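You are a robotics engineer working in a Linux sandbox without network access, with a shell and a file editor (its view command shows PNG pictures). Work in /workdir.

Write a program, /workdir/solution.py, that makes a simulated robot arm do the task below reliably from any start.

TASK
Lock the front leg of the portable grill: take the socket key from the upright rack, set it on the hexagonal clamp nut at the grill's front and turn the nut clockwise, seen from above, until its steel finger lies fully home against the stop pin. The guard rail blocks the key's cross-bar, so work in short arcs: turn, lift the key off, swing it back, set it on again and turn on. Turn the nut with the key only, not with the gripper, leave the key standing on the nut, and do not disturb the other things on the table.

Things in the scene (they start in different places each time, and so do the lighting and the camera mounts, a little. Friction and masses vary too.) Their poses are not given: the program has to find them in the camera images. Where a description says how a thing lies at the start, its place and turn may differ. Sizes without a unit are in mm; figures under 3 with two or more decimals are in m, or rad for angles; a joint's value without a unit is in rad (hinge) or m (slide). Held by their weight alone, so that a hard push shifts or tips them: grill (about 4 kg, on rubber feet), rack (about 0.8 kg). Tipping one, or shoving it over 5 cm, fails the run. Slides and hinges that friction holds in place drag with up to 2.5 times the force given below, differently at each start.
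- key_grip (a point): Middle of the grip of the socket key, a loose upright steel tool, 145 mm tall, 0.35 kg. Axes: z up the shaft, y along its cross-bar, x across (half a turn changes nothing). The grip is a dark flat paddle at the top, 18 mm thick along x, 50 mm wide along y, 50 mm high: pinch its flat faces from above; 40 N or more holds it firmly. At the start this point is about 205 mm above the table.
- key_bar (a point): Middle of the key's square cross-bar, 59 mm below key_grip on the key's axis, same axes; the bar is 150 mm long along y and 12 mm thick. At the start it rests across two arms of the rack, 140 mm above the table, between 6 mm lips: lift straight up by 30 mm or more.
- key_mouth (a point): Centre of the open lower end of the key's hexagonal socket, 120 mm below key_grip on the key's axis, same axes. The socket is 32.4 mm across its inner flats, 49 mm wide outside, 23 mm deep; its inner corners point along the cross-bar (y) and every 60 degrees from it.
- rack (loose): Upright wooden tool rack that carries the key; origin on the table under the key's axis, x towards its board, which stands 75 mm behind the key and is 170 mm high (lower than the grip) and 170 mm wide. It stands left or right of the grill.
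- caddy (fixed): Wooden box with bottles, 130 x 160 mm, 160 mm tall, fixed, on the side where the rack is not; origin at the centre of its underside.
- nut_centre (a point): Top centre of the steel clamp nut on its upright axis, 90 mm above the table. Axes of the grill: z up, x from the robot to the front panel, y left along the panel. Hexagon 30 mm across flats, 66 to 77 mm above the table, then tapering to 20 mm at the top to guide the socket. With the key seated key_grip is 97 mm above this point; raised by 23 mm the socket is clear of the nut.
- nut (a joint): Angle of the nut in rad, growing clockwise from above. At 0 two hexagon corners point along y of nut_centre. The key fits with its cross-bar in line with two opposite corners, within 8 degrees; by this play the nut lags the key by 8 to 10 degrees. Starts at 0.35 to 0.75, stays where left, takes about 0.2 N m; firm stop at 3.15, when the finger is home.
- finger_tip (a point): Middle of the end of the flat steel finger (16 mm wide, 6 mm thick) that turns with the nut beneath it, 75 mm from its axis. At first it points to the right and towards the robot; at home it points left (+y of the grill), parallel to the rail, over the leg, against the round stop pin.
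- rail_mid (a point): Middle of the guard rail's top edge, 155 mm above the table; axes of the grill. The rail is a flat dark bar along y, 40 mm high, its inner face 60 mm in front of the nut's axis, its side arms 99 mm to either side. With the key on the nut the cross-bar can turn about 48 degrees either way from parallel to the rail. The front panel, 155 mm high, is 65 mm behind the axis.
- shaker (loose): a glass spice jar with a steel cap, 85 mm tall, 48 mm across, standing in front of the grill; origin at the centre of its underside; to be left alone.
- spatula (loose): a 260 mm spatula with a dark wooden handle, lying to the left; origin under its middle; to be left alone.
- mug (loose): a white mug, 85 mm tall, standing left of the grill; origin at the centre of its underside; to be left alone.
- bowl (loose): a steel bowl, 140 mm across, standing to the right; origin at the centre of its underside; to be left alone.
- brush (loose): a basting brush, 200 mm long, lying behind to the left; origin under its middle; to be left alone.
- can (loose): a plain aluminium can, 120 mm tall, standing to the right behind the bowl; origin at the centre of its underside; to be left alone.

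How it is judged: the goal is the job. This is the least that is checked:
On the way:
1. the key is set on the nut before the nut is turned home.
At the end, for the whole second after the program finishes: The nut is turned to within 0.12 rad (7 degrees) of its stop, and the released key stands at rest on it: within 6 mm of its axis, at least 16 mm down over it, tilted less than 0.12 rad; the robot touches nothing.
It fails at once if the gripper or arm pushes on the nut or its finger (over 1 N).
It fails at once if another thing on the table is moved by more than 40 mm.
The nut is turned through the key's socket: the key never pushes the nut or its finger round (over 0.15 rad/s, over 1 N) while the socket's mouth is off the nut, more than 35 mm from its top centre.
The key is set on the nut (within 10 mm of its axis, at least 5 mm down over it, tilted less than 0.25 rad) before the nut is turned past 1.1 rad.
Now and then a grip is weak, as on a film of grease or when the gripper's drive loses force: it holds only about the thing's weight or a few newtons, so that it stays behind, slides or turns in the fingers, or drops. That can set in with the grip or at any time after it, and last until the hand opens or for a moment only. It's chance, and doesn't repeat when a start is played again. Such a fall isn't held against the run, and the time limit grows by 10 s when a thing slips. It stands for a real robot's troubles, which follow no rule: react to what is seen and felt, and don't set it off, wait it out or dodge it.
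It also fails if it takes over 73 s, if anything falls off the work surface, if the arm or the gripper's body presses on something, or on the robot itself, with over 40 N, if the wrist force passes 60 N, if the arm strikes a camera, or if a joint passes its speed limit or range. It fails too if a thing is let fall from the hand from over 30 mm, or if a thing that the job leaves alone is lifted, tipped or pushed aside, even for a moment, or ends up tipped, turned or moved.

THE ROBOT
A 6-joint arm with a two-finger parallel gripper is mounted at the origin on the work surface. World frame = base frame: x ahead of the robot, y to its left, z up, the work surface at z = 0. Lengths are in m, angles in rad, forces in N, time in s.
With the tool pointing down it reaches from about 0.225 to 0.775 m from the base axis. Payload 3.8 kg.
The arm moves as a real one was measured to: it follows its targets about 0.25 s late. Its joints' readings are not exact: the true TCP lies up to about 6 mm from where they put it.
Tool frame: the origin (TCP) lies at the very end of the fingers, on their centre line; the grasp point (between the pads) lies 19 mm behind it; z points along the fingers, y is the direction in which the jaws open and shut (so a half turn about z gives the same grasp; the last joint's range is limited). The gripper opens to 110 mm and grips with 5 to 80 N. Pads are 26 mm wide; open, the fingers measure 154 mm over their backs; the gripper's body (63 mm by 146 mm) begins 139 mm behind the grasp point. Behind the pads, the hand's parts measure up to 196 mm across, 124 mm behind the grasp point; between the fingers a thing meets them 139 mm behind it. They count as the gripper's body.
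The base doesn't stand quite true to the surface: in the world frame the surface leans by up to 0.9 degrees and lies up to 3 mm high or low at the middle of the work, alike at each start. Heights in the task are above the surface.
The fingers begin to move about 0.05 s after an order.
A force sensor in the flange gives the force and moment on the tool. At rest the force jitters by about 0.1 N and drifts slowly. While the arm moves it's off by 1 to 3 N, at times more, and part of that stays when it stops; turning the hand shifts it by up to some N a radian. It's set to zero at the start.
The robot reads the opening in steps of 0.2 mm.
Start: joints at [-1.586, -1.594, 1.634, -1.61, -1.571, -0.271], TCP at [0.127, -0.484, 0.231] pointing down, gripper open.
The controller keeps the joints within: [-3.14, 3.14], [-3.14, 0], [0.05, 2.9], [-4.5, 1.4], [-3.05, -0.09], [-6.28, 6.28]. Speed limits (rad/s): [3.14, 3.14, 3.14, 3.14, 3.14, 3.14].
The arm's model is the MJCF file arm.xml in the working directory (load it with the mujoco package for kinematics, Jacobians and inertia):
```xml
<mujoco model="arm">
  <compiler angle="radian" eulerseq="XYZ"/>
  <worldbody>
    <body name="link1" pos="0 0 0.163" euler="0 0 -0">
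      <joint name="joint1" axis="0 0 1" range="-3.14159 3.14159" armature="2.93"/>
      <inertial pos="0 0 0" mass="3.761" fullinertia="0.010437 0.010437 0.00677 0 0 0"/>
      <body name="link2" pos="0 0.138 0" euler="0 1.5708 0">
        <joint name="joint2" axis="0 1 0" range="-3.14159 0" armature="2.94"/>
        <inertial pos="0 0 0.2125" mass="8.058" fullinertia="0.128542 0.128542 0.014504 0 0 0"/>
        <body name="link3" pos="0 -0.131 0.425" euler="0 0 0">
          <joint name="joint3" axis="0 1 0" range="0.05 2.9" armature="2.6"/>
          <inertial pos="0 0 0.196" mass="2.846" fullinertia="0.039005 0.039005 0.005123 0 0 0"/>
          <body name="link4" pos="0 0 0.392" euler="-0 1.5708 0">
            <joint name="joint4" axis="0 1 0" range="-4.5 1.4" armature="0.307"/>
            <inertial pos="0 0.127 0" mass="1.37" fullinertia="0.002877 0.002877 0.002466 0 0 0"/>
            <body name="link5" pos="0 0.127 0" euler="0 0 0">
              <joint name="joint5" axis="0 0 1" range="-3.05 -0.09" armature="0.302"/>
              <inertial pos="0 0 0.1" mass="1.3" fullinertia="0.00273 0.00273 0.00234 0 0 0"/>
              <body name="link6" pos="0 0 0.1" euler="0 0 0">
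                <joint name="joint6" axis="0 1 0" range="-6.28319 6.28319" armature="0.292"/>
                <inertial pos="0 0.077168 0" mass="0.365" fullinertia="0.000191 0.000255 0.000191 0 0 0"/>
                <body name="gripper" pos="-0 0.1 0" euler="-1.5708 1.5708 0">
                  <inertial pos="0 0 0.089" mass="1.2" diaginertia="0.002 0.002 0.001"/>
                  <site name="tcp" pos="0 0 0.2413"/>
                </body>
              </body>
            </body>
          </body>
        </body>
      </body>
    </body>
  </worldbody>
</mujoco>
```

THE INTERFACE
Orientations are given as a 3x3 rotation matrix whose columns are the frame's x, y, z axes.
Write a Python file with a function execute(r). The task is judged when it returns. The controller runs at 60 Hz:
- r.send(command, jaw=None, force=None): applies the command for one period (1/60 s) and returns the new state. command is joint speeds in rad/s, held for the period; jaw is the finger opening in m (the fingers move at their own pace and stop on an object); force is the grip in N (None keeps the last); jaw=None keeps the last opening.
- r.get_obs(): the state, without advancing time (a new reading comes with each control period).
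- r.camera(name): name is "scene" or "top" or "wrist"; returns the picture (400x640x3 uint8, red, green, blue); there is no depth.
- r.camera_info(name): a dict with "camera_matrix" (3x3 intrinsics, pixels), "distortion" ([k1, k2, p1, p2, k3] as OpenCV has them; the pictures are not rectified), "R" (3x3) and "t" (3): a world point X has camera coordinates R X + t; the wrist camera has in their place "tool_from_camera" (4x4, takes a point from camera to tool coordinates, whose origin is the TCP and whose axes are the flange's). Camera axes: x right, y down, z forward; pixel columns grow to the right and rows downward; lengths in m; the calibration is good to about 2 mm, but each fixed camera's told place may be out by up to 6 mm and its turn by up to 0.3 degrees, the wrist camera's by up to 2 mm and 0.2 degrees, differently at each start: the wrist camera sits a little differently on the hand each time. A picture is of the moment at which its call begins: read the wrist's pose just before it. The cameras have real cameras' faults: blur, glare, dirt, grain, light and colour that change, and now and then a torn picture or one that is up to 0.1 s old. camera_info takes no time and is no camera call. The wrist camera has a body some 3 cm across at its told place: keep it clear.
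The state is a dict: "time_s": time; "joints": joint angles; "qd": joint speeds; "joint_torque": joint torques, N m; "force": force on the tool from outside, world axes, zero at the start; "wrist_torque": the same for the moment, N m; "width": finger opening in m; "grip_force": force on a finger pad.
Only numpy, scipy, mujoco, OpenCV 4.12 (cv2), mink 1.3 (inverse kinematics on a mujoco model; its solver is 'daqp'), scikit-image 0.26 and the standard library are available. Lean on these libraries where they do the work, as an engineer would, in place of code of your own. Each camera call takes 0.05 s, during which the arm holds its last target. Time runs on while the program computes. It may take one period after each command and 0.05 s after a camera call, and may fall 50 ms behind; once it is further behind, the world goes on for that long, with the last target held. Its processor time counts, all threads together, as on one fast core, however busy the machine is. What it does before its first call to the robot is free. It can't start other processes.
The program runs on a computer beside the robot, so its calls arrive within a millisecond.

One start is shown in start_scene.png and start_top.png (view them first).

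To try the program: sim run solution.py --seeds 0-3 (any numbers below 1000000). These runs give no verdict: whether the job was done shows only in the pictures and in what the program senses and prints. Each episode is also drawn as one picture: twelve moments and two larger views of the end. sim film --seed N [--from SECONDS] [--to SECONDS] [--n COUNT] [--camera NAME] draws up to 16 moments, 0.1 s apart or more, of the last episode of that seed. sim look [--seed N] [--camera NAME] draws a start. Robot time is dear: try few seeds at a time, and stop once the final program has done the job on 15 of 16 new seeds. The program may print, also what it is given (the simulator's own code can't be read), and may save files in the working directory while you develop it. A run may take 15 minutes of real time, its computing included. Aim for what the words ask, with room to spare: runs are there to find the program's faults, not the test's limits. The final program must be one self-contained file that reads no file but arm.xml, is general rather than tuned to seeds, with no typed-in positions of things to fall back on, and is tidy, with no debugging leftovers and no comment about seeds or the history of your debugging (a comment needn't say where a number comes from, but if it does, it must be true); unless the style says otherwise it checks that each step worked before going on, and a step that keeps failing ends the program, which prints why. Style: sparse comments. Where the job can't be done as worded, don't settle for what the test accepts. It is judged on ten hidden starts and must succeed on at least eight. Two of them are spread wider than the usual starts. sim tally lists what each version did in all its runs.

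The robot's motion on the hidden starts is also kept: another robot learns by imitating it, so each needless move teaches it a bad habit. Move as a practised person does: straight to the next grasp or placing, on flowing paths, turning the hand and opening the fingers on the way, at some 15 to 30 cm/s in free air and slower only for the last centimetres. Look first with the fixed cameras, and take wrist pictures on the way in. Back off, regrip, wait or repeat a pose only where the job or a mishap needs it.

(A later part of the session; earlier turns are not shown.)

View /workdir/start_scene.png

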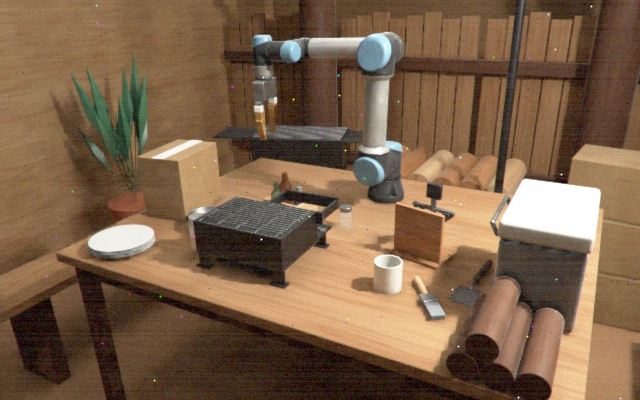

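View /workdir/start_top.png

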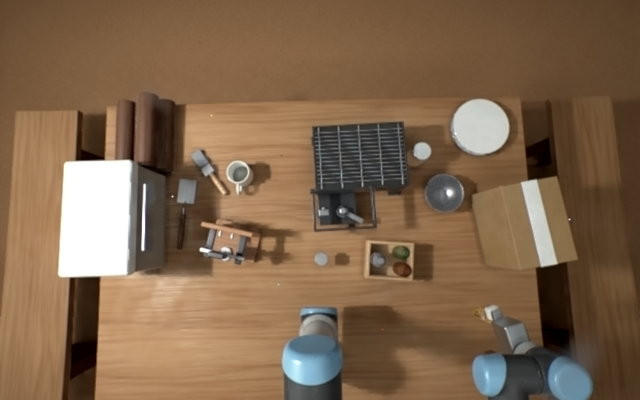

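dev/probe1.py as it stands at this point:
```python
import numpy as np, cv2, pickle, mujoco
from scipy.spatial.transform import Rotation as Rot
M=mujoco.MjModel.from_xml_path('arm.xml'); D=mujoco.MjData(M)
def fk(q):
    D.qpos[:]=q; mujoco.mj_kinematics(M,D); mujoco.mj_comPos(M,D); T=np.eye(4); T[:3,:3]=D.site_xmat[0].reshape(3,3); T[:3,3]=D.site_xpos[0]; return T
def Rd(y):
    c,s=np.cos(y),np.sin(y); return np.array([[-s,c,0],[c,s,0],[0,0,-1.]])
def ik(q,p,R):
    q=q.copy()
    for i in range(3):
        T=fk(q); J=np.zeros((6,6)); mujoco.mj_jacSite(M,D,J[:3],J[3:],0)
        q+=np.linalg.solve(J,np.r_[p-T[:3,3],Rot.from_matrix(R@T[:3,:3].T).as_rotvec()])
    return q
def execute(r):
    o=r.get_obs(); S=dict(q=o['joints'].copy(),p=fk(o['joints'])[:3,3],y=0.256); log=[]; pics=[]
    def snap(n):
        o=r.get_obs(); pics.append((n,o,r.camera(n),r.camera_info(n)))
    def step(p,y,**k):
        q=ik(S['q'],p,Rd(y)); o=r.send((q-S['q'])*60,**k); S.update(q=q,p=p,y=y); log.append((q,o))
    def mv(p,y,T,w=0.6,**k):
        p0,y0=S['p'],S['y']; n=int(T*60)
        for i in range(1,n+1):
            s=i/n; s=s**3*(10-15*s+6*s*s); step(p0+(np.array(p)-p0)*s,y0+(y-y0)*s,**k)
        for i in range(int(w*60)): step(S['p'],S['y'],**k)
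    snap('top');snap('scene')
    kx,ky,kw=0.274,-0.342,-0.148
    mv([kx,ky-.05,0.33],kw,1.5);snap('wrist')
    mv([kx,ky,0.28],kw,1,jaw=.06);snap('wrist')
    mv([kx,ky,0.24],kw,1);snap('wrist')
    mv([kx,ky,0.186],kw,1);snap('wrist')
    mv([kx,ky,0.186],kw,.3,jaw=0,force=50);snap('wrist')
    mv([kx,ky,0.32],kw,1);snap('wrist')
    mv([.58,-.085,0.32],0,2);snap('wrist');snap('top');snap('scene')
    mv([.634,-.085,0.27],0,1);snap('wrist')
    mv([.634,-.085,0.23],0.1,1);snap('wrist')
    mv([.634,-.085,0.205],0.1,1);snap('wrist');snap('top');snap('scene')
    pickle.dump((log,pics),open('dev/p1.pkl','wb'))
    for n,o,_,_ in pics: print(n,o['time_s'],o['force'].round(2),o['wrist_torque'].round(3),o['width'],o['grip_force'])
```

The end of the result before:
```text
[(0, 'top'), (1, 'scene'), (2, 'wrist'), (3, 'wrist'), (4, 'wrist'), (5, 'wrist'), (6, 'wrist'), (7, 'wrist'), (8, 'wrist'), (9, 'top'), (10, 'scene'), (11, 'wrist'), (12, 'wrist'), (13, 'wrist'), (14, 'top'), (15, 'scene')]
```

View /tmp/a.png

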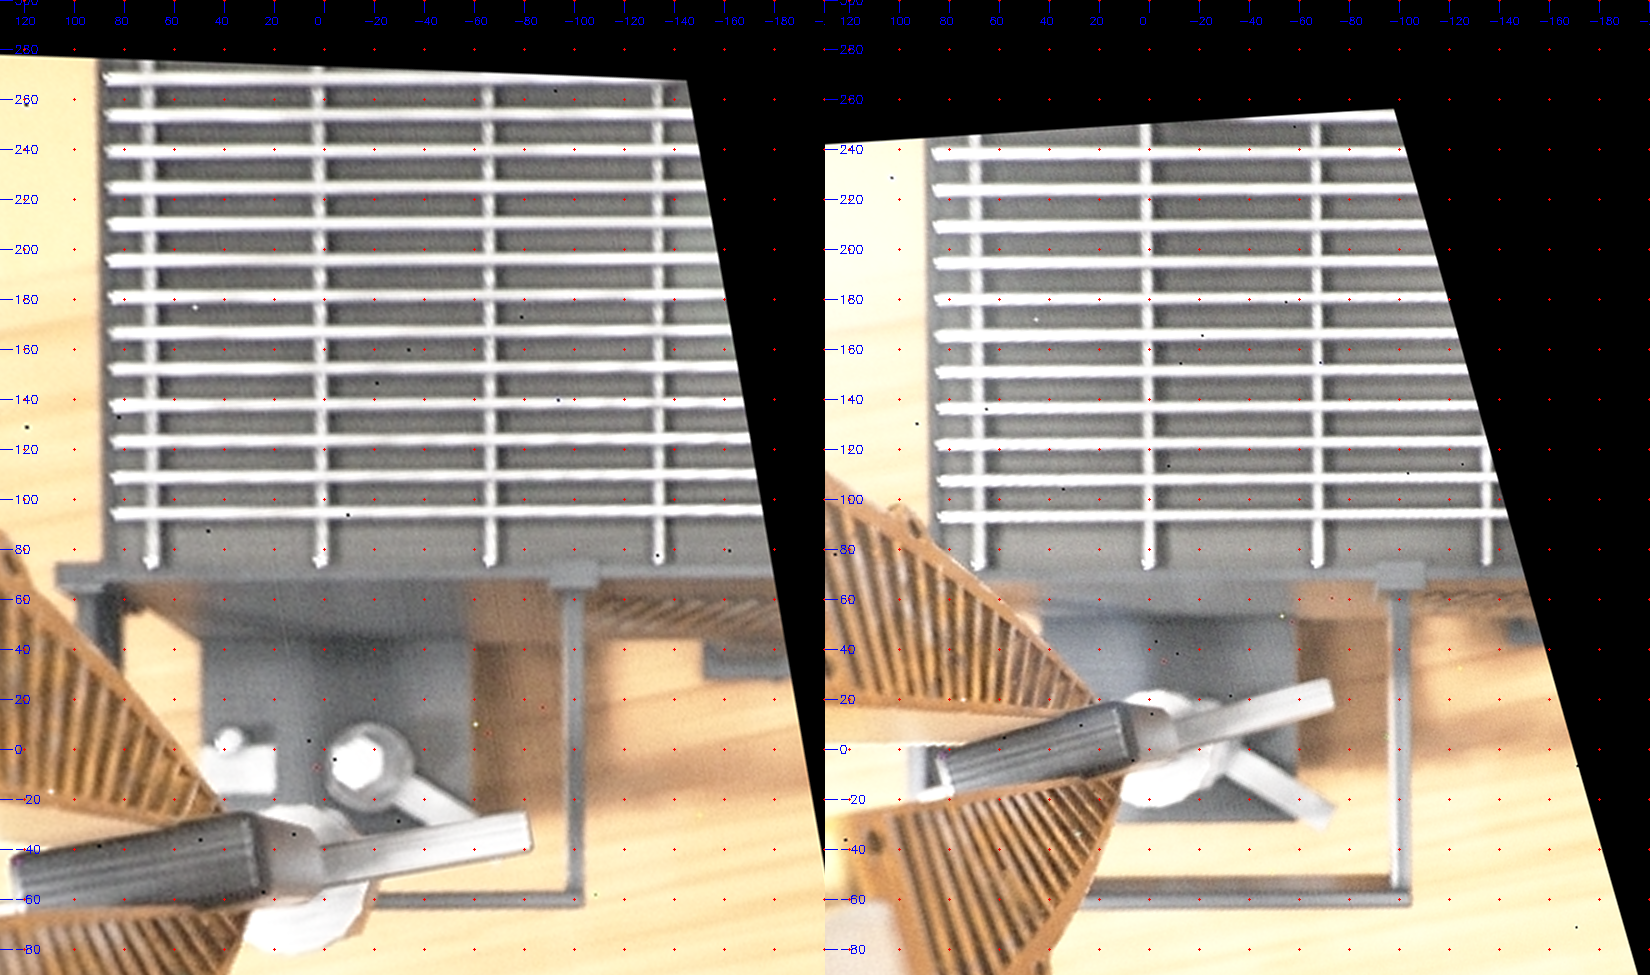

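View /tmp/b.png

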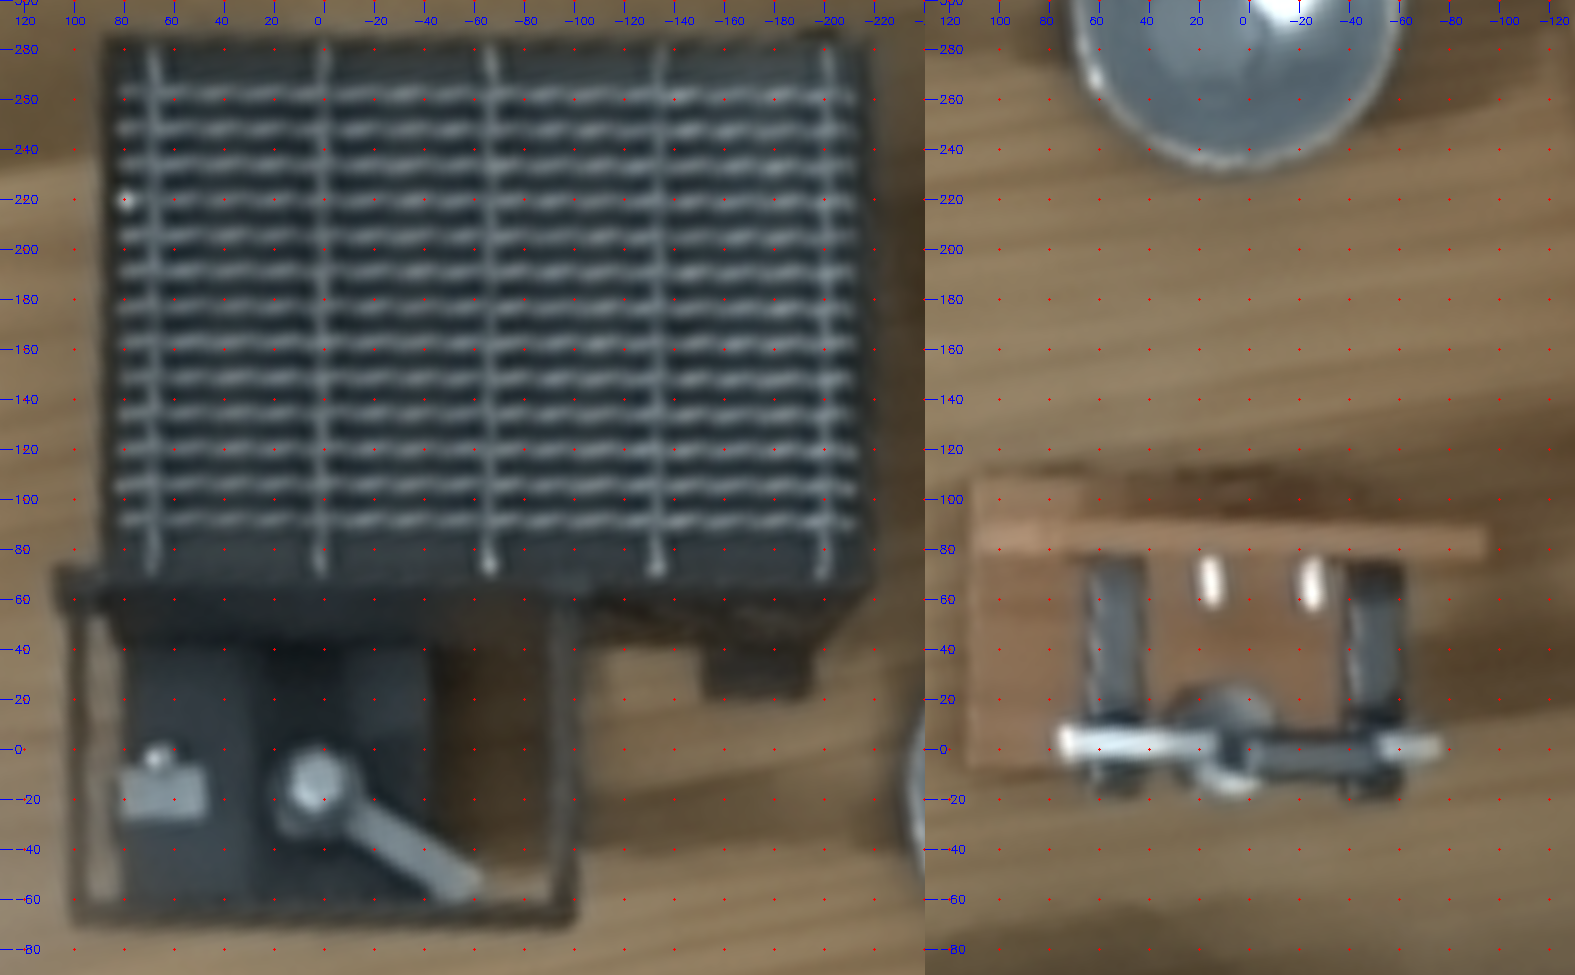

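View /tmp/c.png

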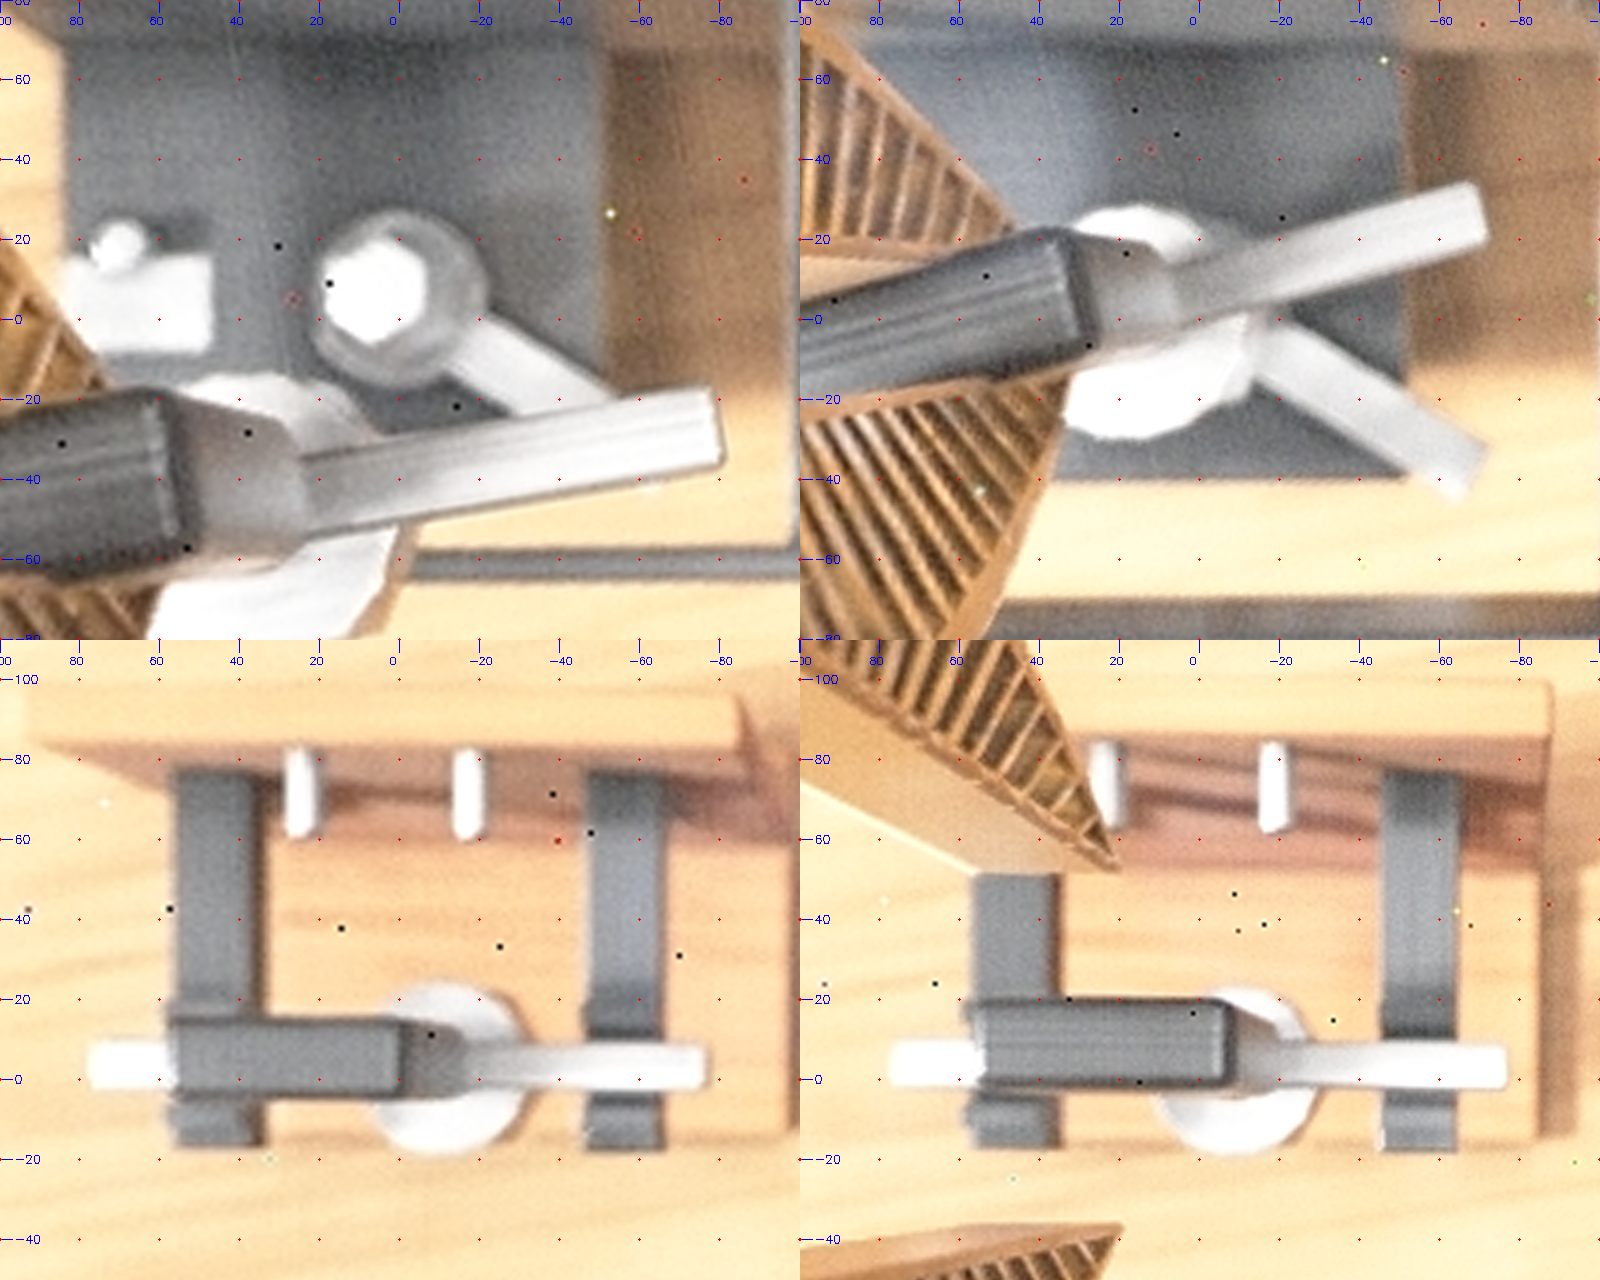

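```bash
cd /workdir; mkdir -p dev/top; for i in 1 2 3 4 5 6 7 8; do cp pics/look_$i.png dev/top/$((i-1)).png; done; for s in $(seq 8 39); do p=$(sim look --seed $s --camera top | awk '{print $2}'); mv $p dev/top/$s.png; done; cp start_top.png dev/top/40.png
cat > dev/vis.py <<'E'
import cv2
import mujoco
import numpy as np
from scipy.spatial.transform import Rotation

MM = 1e-3


def frame(pos=(0, 0, 0), yaw=0.0):
    T = np.eye(4)
    c, s = np.cos(yaw), np.sin(yaw)
    T[:2, :2] = [[c, -s], [s, c]]
    T[:3, 3] = pos
    return T


def moved(T, points):
    return points @ T[:3, :3].T + T[:3, 3]


def yaw_of(T):
    return np.arctan2(-T[0, 1], T[1, 1])


class View:
    """A picture with the camera that took it."""

    def __init__(self, picture, info, hand=None, jaw=None):
        self.picture, self.hand, self.jaw = picture, hand, jaw
        self.K = np.asarray(info["camera_matrix"], float)
        self.distortion = np.asarray(info["distortion"], float)
        if hand is None:
            self.from_world = np.eye(4)
            self.from_world[:3, :3], self.from_world[:3, 3] = info["R"], info["t"]
        else:
            self.from_world = np.linalg.inv(hand @ info["tool_from_camera"])
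        self.eye = np.linalg.inv(self.from_world)[:3, 3]

    def project(self, points):
        c = moved(self.from_world, points)
        x, y = c[..., 0] / c[..., 2], c[..., 1] / c[..., 2]
        k1, k2, p1, p2, k3 = self.distortion
        r2 = np.minimum(x * x + y * y, 1.5)
        radial = 1 + r2 * (k1 + r2 * (k2 + r2 * k3))
        u = x * radial + 2 * p1 * x * y + p2 * (r2 + 2 * x * x)
        v = y * radial + 2 * p2 * x * y + p1 * (r2 + 2 * y * y)
        return np.stack([self.K[0, 0] * u + self.K[0, 2], self.K[1, 1] * v + self.K[1, 2]], -1)


def sample(image, pixels):
    return cv2.remap(image, pixels.astype(np.float32), None, cv2.INTER_LINEAR, borderMode=cv2.BORDER_REPLICATE)


CELL = 0.003
AREA_X, AREA_Y = np.arange(0.03, 1.10, CELL), np.arange(-0.66, 0.66, CELL)


def plan_view(view, z):
    """Greyness and darkness, relative to the wooden table, mapped onto the level z."""
    x, y = np.meshgrid(AREA_X, AREA_Y, indexing="ij")
    rgb = sample(view.picture, view.project(np.stack([x, y, np.full_like(x, z)], -1)))
    log = np.log(cv2.GaussianBlur(rgb.astype(np.float32), (0, 0), 0.7) + 8)
    warmth, light = log[..., 0] - log[..., 2], log[..., 0]
    wood, grey = np.percentile(warmth[::4, ::4], [60, 5])
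    greyness = np.clip((wood - warmth) / (wood - grey), -0.3, 1)
    darkness = np.clip(np.median(light[::4, ::4]) - light, -0.3, 1)
    return cv2.merge([greyness, darkness]).astype(np.float32)


def locate(plan, bounds, patches, yaws):
    """Best (score, pose) of a pattern of rectangles (x0, x1, y0, y1, greyness, darkness) in a plan view."""
    def match(image, cell, yaw, origin):
        corners = moved(frame(yaw=yaw), np.array([[x, y, 0] for x in bounds[:2] for y in bounds[2:]]) * MM)
        low, high = corners.min(0), corners.max(0)
        x, y = np.meshgrid(np.arange(low[0], high[0], cell / 2), np.arange(low[1], high[1], cell / 2), indexing="ij")
        u, v = (np.cos(yaw) * x + np.sin(yaw) * y) / MM, (np.cos(yaw) * y - np.sin(yaw) * x) / MM
        pattern = np.zeros(x.shape + (2,), np.float32)
        for x0, x1, y0, y1, *value in patches:
            pattern[(u > x0) & (u < x1) & (v > y0) & (v < y1)] = value
        pattern = cv2.GaussianBlur(pattern, (0, 0), 1.2)[::2, ::2]
        scores = cv2.matchTemplate(image, pattern, cv2.TM_CCOEFF_NORMED)
        i, j = np.unravel_index(scores.argmax(), scores.shape)
        return scores[i, j], origin + cell * np.array([i, j]) - low[:2], yaw

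    corner = np.array([AREA_X[0], AREA_Y[0]])
    small = cv2.pyrDown(plan)
    _, xy, yaw = max((match(small, 2 * CELL, yaw, corner) for yaw in yaws), key=lambda m: m[0])
    box = moved(frame((*xy, 0), yaw), np.array([[x, y, 0] for x in bounds[:2] for y in bounds[2:]]) * MM)[:, :2]
    lo = np.maximum((box.min(0) - corner) / CELL - 14, 0).astype(int)
    hi = ((box.max(0) - corner) / CELL + 14).astype(int)
    crop = plan[lo[0]:hi[0], lo[1]:hi[1]]
    return max((match(crop, CELL, yaw + d, corner + CELL * lo) for d in np.linspace(-0.08, 0.08, 9)), key=lambda m: m[0])


GRILL_PATTERN = [(65, 285, -218, 87, 1, 0.7), (-66, 65, -102, 102, 0.7, 0.8), (-60, 55, -96, -50, 0.1, 0.3),
                 (-55, 65, -50, 85, 1, 0.9), (-60, -55, -96, 96, 0.3, 0.3)]
RACK_PATTERN = [(-18, 75, 41, 61, 0.9, 0.7), (-18, 75, -61, -41, 0.9, 0.7), (-7, 7, -77, 77, 1, 0.1),
                (-18, 18, -20, 20, 0.9, 0.1), (76, 90, -88, 88, -0.2, -0.1)]


def survey(view):
    plan = plan_view(view, 0.15)
    g = locate(plan, (-90, 300, -240, 125), GRILL_PATTERN, np.arange(-0.6, 0.61, 0.1))
    k = locate(plan, (-35, 100, -95, 95), RACK_PATTERN, np.arange(-0.9, 0.91, 0.1))
    return g, k, plan
E
cat > dev/t_top.py <<'E'
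import sys,time,pickle; sys.path.insert(0,'dev')
from vis import *
cv2.setNumThreads(1)
log,pics=pickle.load(open('dev/p1.pkl','rb')); info=pics[0][3]
out=[]
for s in range(41):
    im=cv2.imread(f'dev/top/{s}.png')[...,::-1].copy(); v=View(im,info); t=time.process_time()
    g,k,plan=survey(v); print(s,'%.2f'%(time.process_time()-t),'%.2f'%g[0],g[1].round(3),'%.2f |'%g[2],'%.2f'%k[0],k[1].round(3),'%.2f'%k[2])
    o=im[...,::-1].copy()
    for (sc,xy,yaw),L in((g,[(65,-99),(-63,-99),(-63,99),(65,99)]),(k,[(75,51),(0,51),(0,75),(0,-75),(0,-51),(75,-51)])):
        P=moved(frame((*xy,.15),yaw),np.c_[np.array(L)*MM,np.zeros(len(L))]); cv2.polylines(o,[(v.project(P)*16).astype(np.int32)],False,(0,255,0),1,cv2.LINE_AA,4)
    o=o[120:330,150:490].copy();cv2.putText(o,str(s),(3,15),0,.5,(0,0,255));out.append(o)
cv2.imwrite('/tmp/a.png',np.vstack([np.hstack(out[i:i+5]) for i in range(0,40,5)]))
E
OMP_NUM_THREADS=1 python dev/t_top.py
```

View /tmp/a.png

```text
Traceback (most recent call last):
  File "/workdir/dev/t_top.py", line 8, in <module>
    g,k,plan=survey(v); print(s,'%.2f'%(time.process_time()-t),'%.2f'%g[0],g[1].round(3),'%.2f |'%g[2],'%.2f'%k[0],k[1].round(3),'%.2f'%k[2])
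             ~~~~~~^^^
  File "/workdir/dev/vis.py", line 102, in survey
    plan = plan_view(view, 0.15)
  File "/workdir/dev/vis.py", line 67, in plan_view
    return cv2.merge([greyness, darkness]).astype(np.float32)
           ~~~~~~~~~^^^^^^^^^^^^^^^^^^^^^^
cv2.error: OpenCV(4.12.0) /io/opencv/modules/core/src/merge.dispatch.cpp:130: error: (-215:Assertion failed) mv[i].size == mv[0].size && mv[i].depth() == depth in function 'merge'
```

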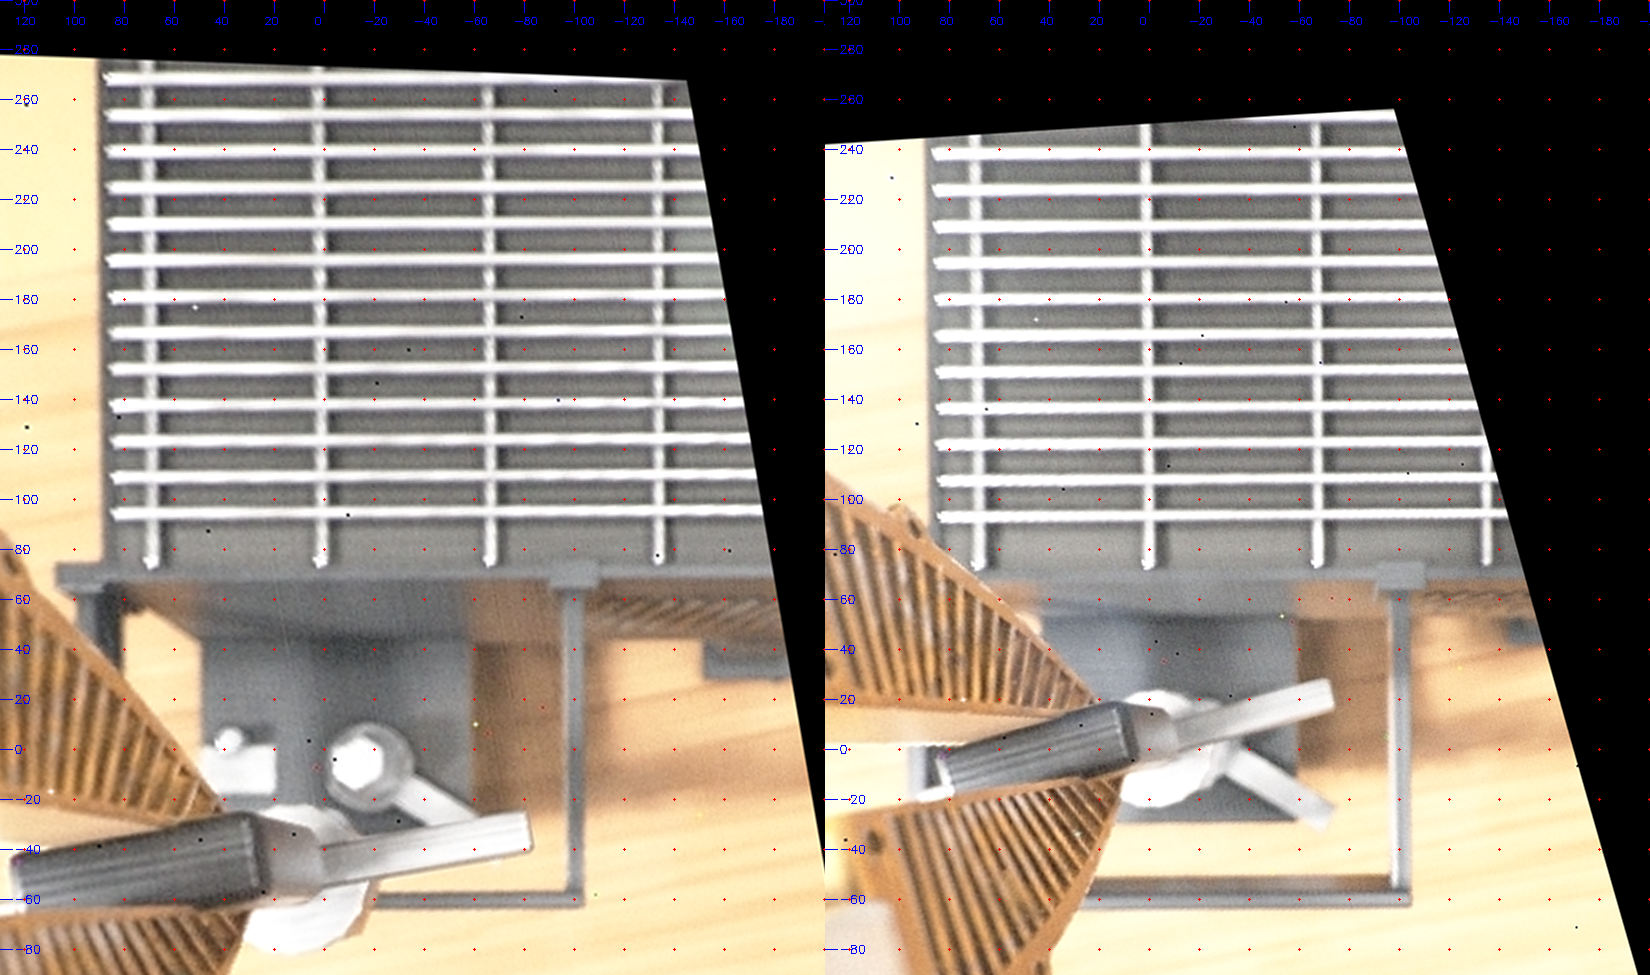

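```bash
cd /workdir; sed -i 's/cv2.merge(\[greyness, darkness\])/np.dstack([greyness, darkness])/' dev/vis.py; OMP_NUM_THREADS=1 python dev/t_top.py
```

View /tmp/a.png

```text
0 0.25 0.84 [ 0.633 -0.085] -0.18 | 0.77 [ 0.276 -0.336] -0.18
1 0.23 0.76 [0.574 0.133] 0.28 | 0.59 [ 0.578 -0.23 ] 0.20
2 0.21 0.85 [ 0.582 -0.044] -0.14 | 0.79 [ 0.366 -0.321] -0.44
3 0.20 0.87 [ 0.593 -0.07 ] 0.02 | 0.79 [ 0.311 -0.301] -0.42
4 0.21 0.88 [ 0.525 -0.047] -0.14 | 0.72 [ 0.398 -0.364] -0.42
5 0.22 0.80 [0.622 0.026] -0.08 | 0.62 [0.371 0.242] 0.10
6 0.21 0.79 [ 0.625 -0.103] -0.08 | 0.71 [0.295 0.384] 0.02
7 0.21 0.83 [0.487 0.109] -0.12 | 0.71 [ 0.48  -0.266] 0.18
8 0.21 0.84 [ 0.484 -0.069] 0.08 | 0.59 [0.452 0.224] -0.20
9 0.23 0.83 [ 0.576 -0.004] 0.10 | 0.59 [0.36  0.338] 0.44
10 0.23 0.83 [ 0.597 -0.118] -0.10 | 0.79 [ 0.318 -0.361] -0.24
11 0.23 0.79 [ 0.502 -0.114] -0.16 | 0.47 [0.607 0.168] -0.76
12 0.22 0.83 [ 0.628 -0.086] -0.12 | 0.70 [ 0.29  -0.331] -0.72
13 0.21 0.76 [0.537 0.14 ] -0.10 | 0.66 [ 0.61  -0.226] 0.26
14 0.22 0.85 [ 0.533 -0.053] 0.14 | 0.58 [0.381 0.222] 0.14
15 0.22 0.78 [0.615 0.115] -0.14 | 0.63 [0.348 0.224] 0.32
16 0.22 0.76 [0.632 0.012] -0.06 | 0.68 [ 0.465 -0.236] 0.52
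17 0.22 0.87 [ 0.595 -0.025] -0.08 | 0.48 [0.378 0.384] 0.14
18 0.23 0.82 [ 0.522 -0.041] -0.14 | 0.65 [0.541 0.259] -0.12
19 0.21 0.88 [0.556 0.039] -0.16 | 0.55 [0.575 0.312] -0.30
20 0.22 0.78 [0.491 0.027] -0.06 | 0.61 [0.53  0.224] -0.00
21 0.21 0.90 [ 0.612 -0.025] -0.18 | 0.64 [0.488 0.222] -0.30
22 0.22 0.79 [0.607 0.075] 0.08 | 0.68 [0.399 0.253] 0.08
23 0.21 0.87 [ 0.556 -0.081] -0.16 | 0.68 [ 0.329 -0.343] -0.38
24 0.21 0.83 [0.616 0.084] -0.04 | 0.73 [ 0.487 -0.326] -0.02
25 0.21 0.82 [ 0.584 -0.096] -0.02 | 0.72 [ 0.395 -0.367] -0.16
26 0.21 0.85 [ 0.592 -0.048] 0.08 | 0.70 [0.434 0.215] -0.06
27 0.21 0.86 [ 0.534 -0.037] -0.10 | 0.73 [ 0.41  -0.366] -0.30
28 0.21 0.84 [0.6   0.001] -0.14 | 0.70 [ 0.488 -0.258] 0.16
29 0.22 0.85 [0.607 0.104] -0.08 | 0.75 [ 0.279 -0.325] -0.28
30 0.22 0.74 [ 0.535 -0.109] 0.06 | 0.59 [0.541 0.274] -0.22
31 0.20 0.77 [ 0.596 -0.163] 0.02 | 0.80 [ 0.257 -0.358] -0.38
32 0.20 0.84 [0.619 0.059] -0.08 | 0.48 [0.413 0.239] 0.34
33 0.20 0.84 [ 0.622 -0.02 ] -0.12 | 0.63 [ 0.506 -0.335] 0.20
34 0.21 0.85 [ 0.526 -0.075] 0.08 | 0.54 [0.503 0.209] -0.16
35 0.21 0.83 [ 0.471 -0.105] 0.18 | 0.71 [0.506 0.191] -0.06
36 0.20 0.84 [0.509 0.009] -0.06 | 0.73 [ 0.354 -0.249] 0.14
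37 0.20 0.89 [0.507 0.044] 0.10 | 0.75 [ 0.375 -0.254] -0.36
38 0.20 0.81 [ 0.533 -0.117] 0.04 | 0.58 [0.56  0.199] -0.46
39 0.22 0.81 [0.609 0.038] -0.10 | 0.59 [0.358 0.297] 0.12
40 0.22 0.87 [ 0.517 -0.082] 0.06 | 0.53 [0.362 0.308] -0.16
```

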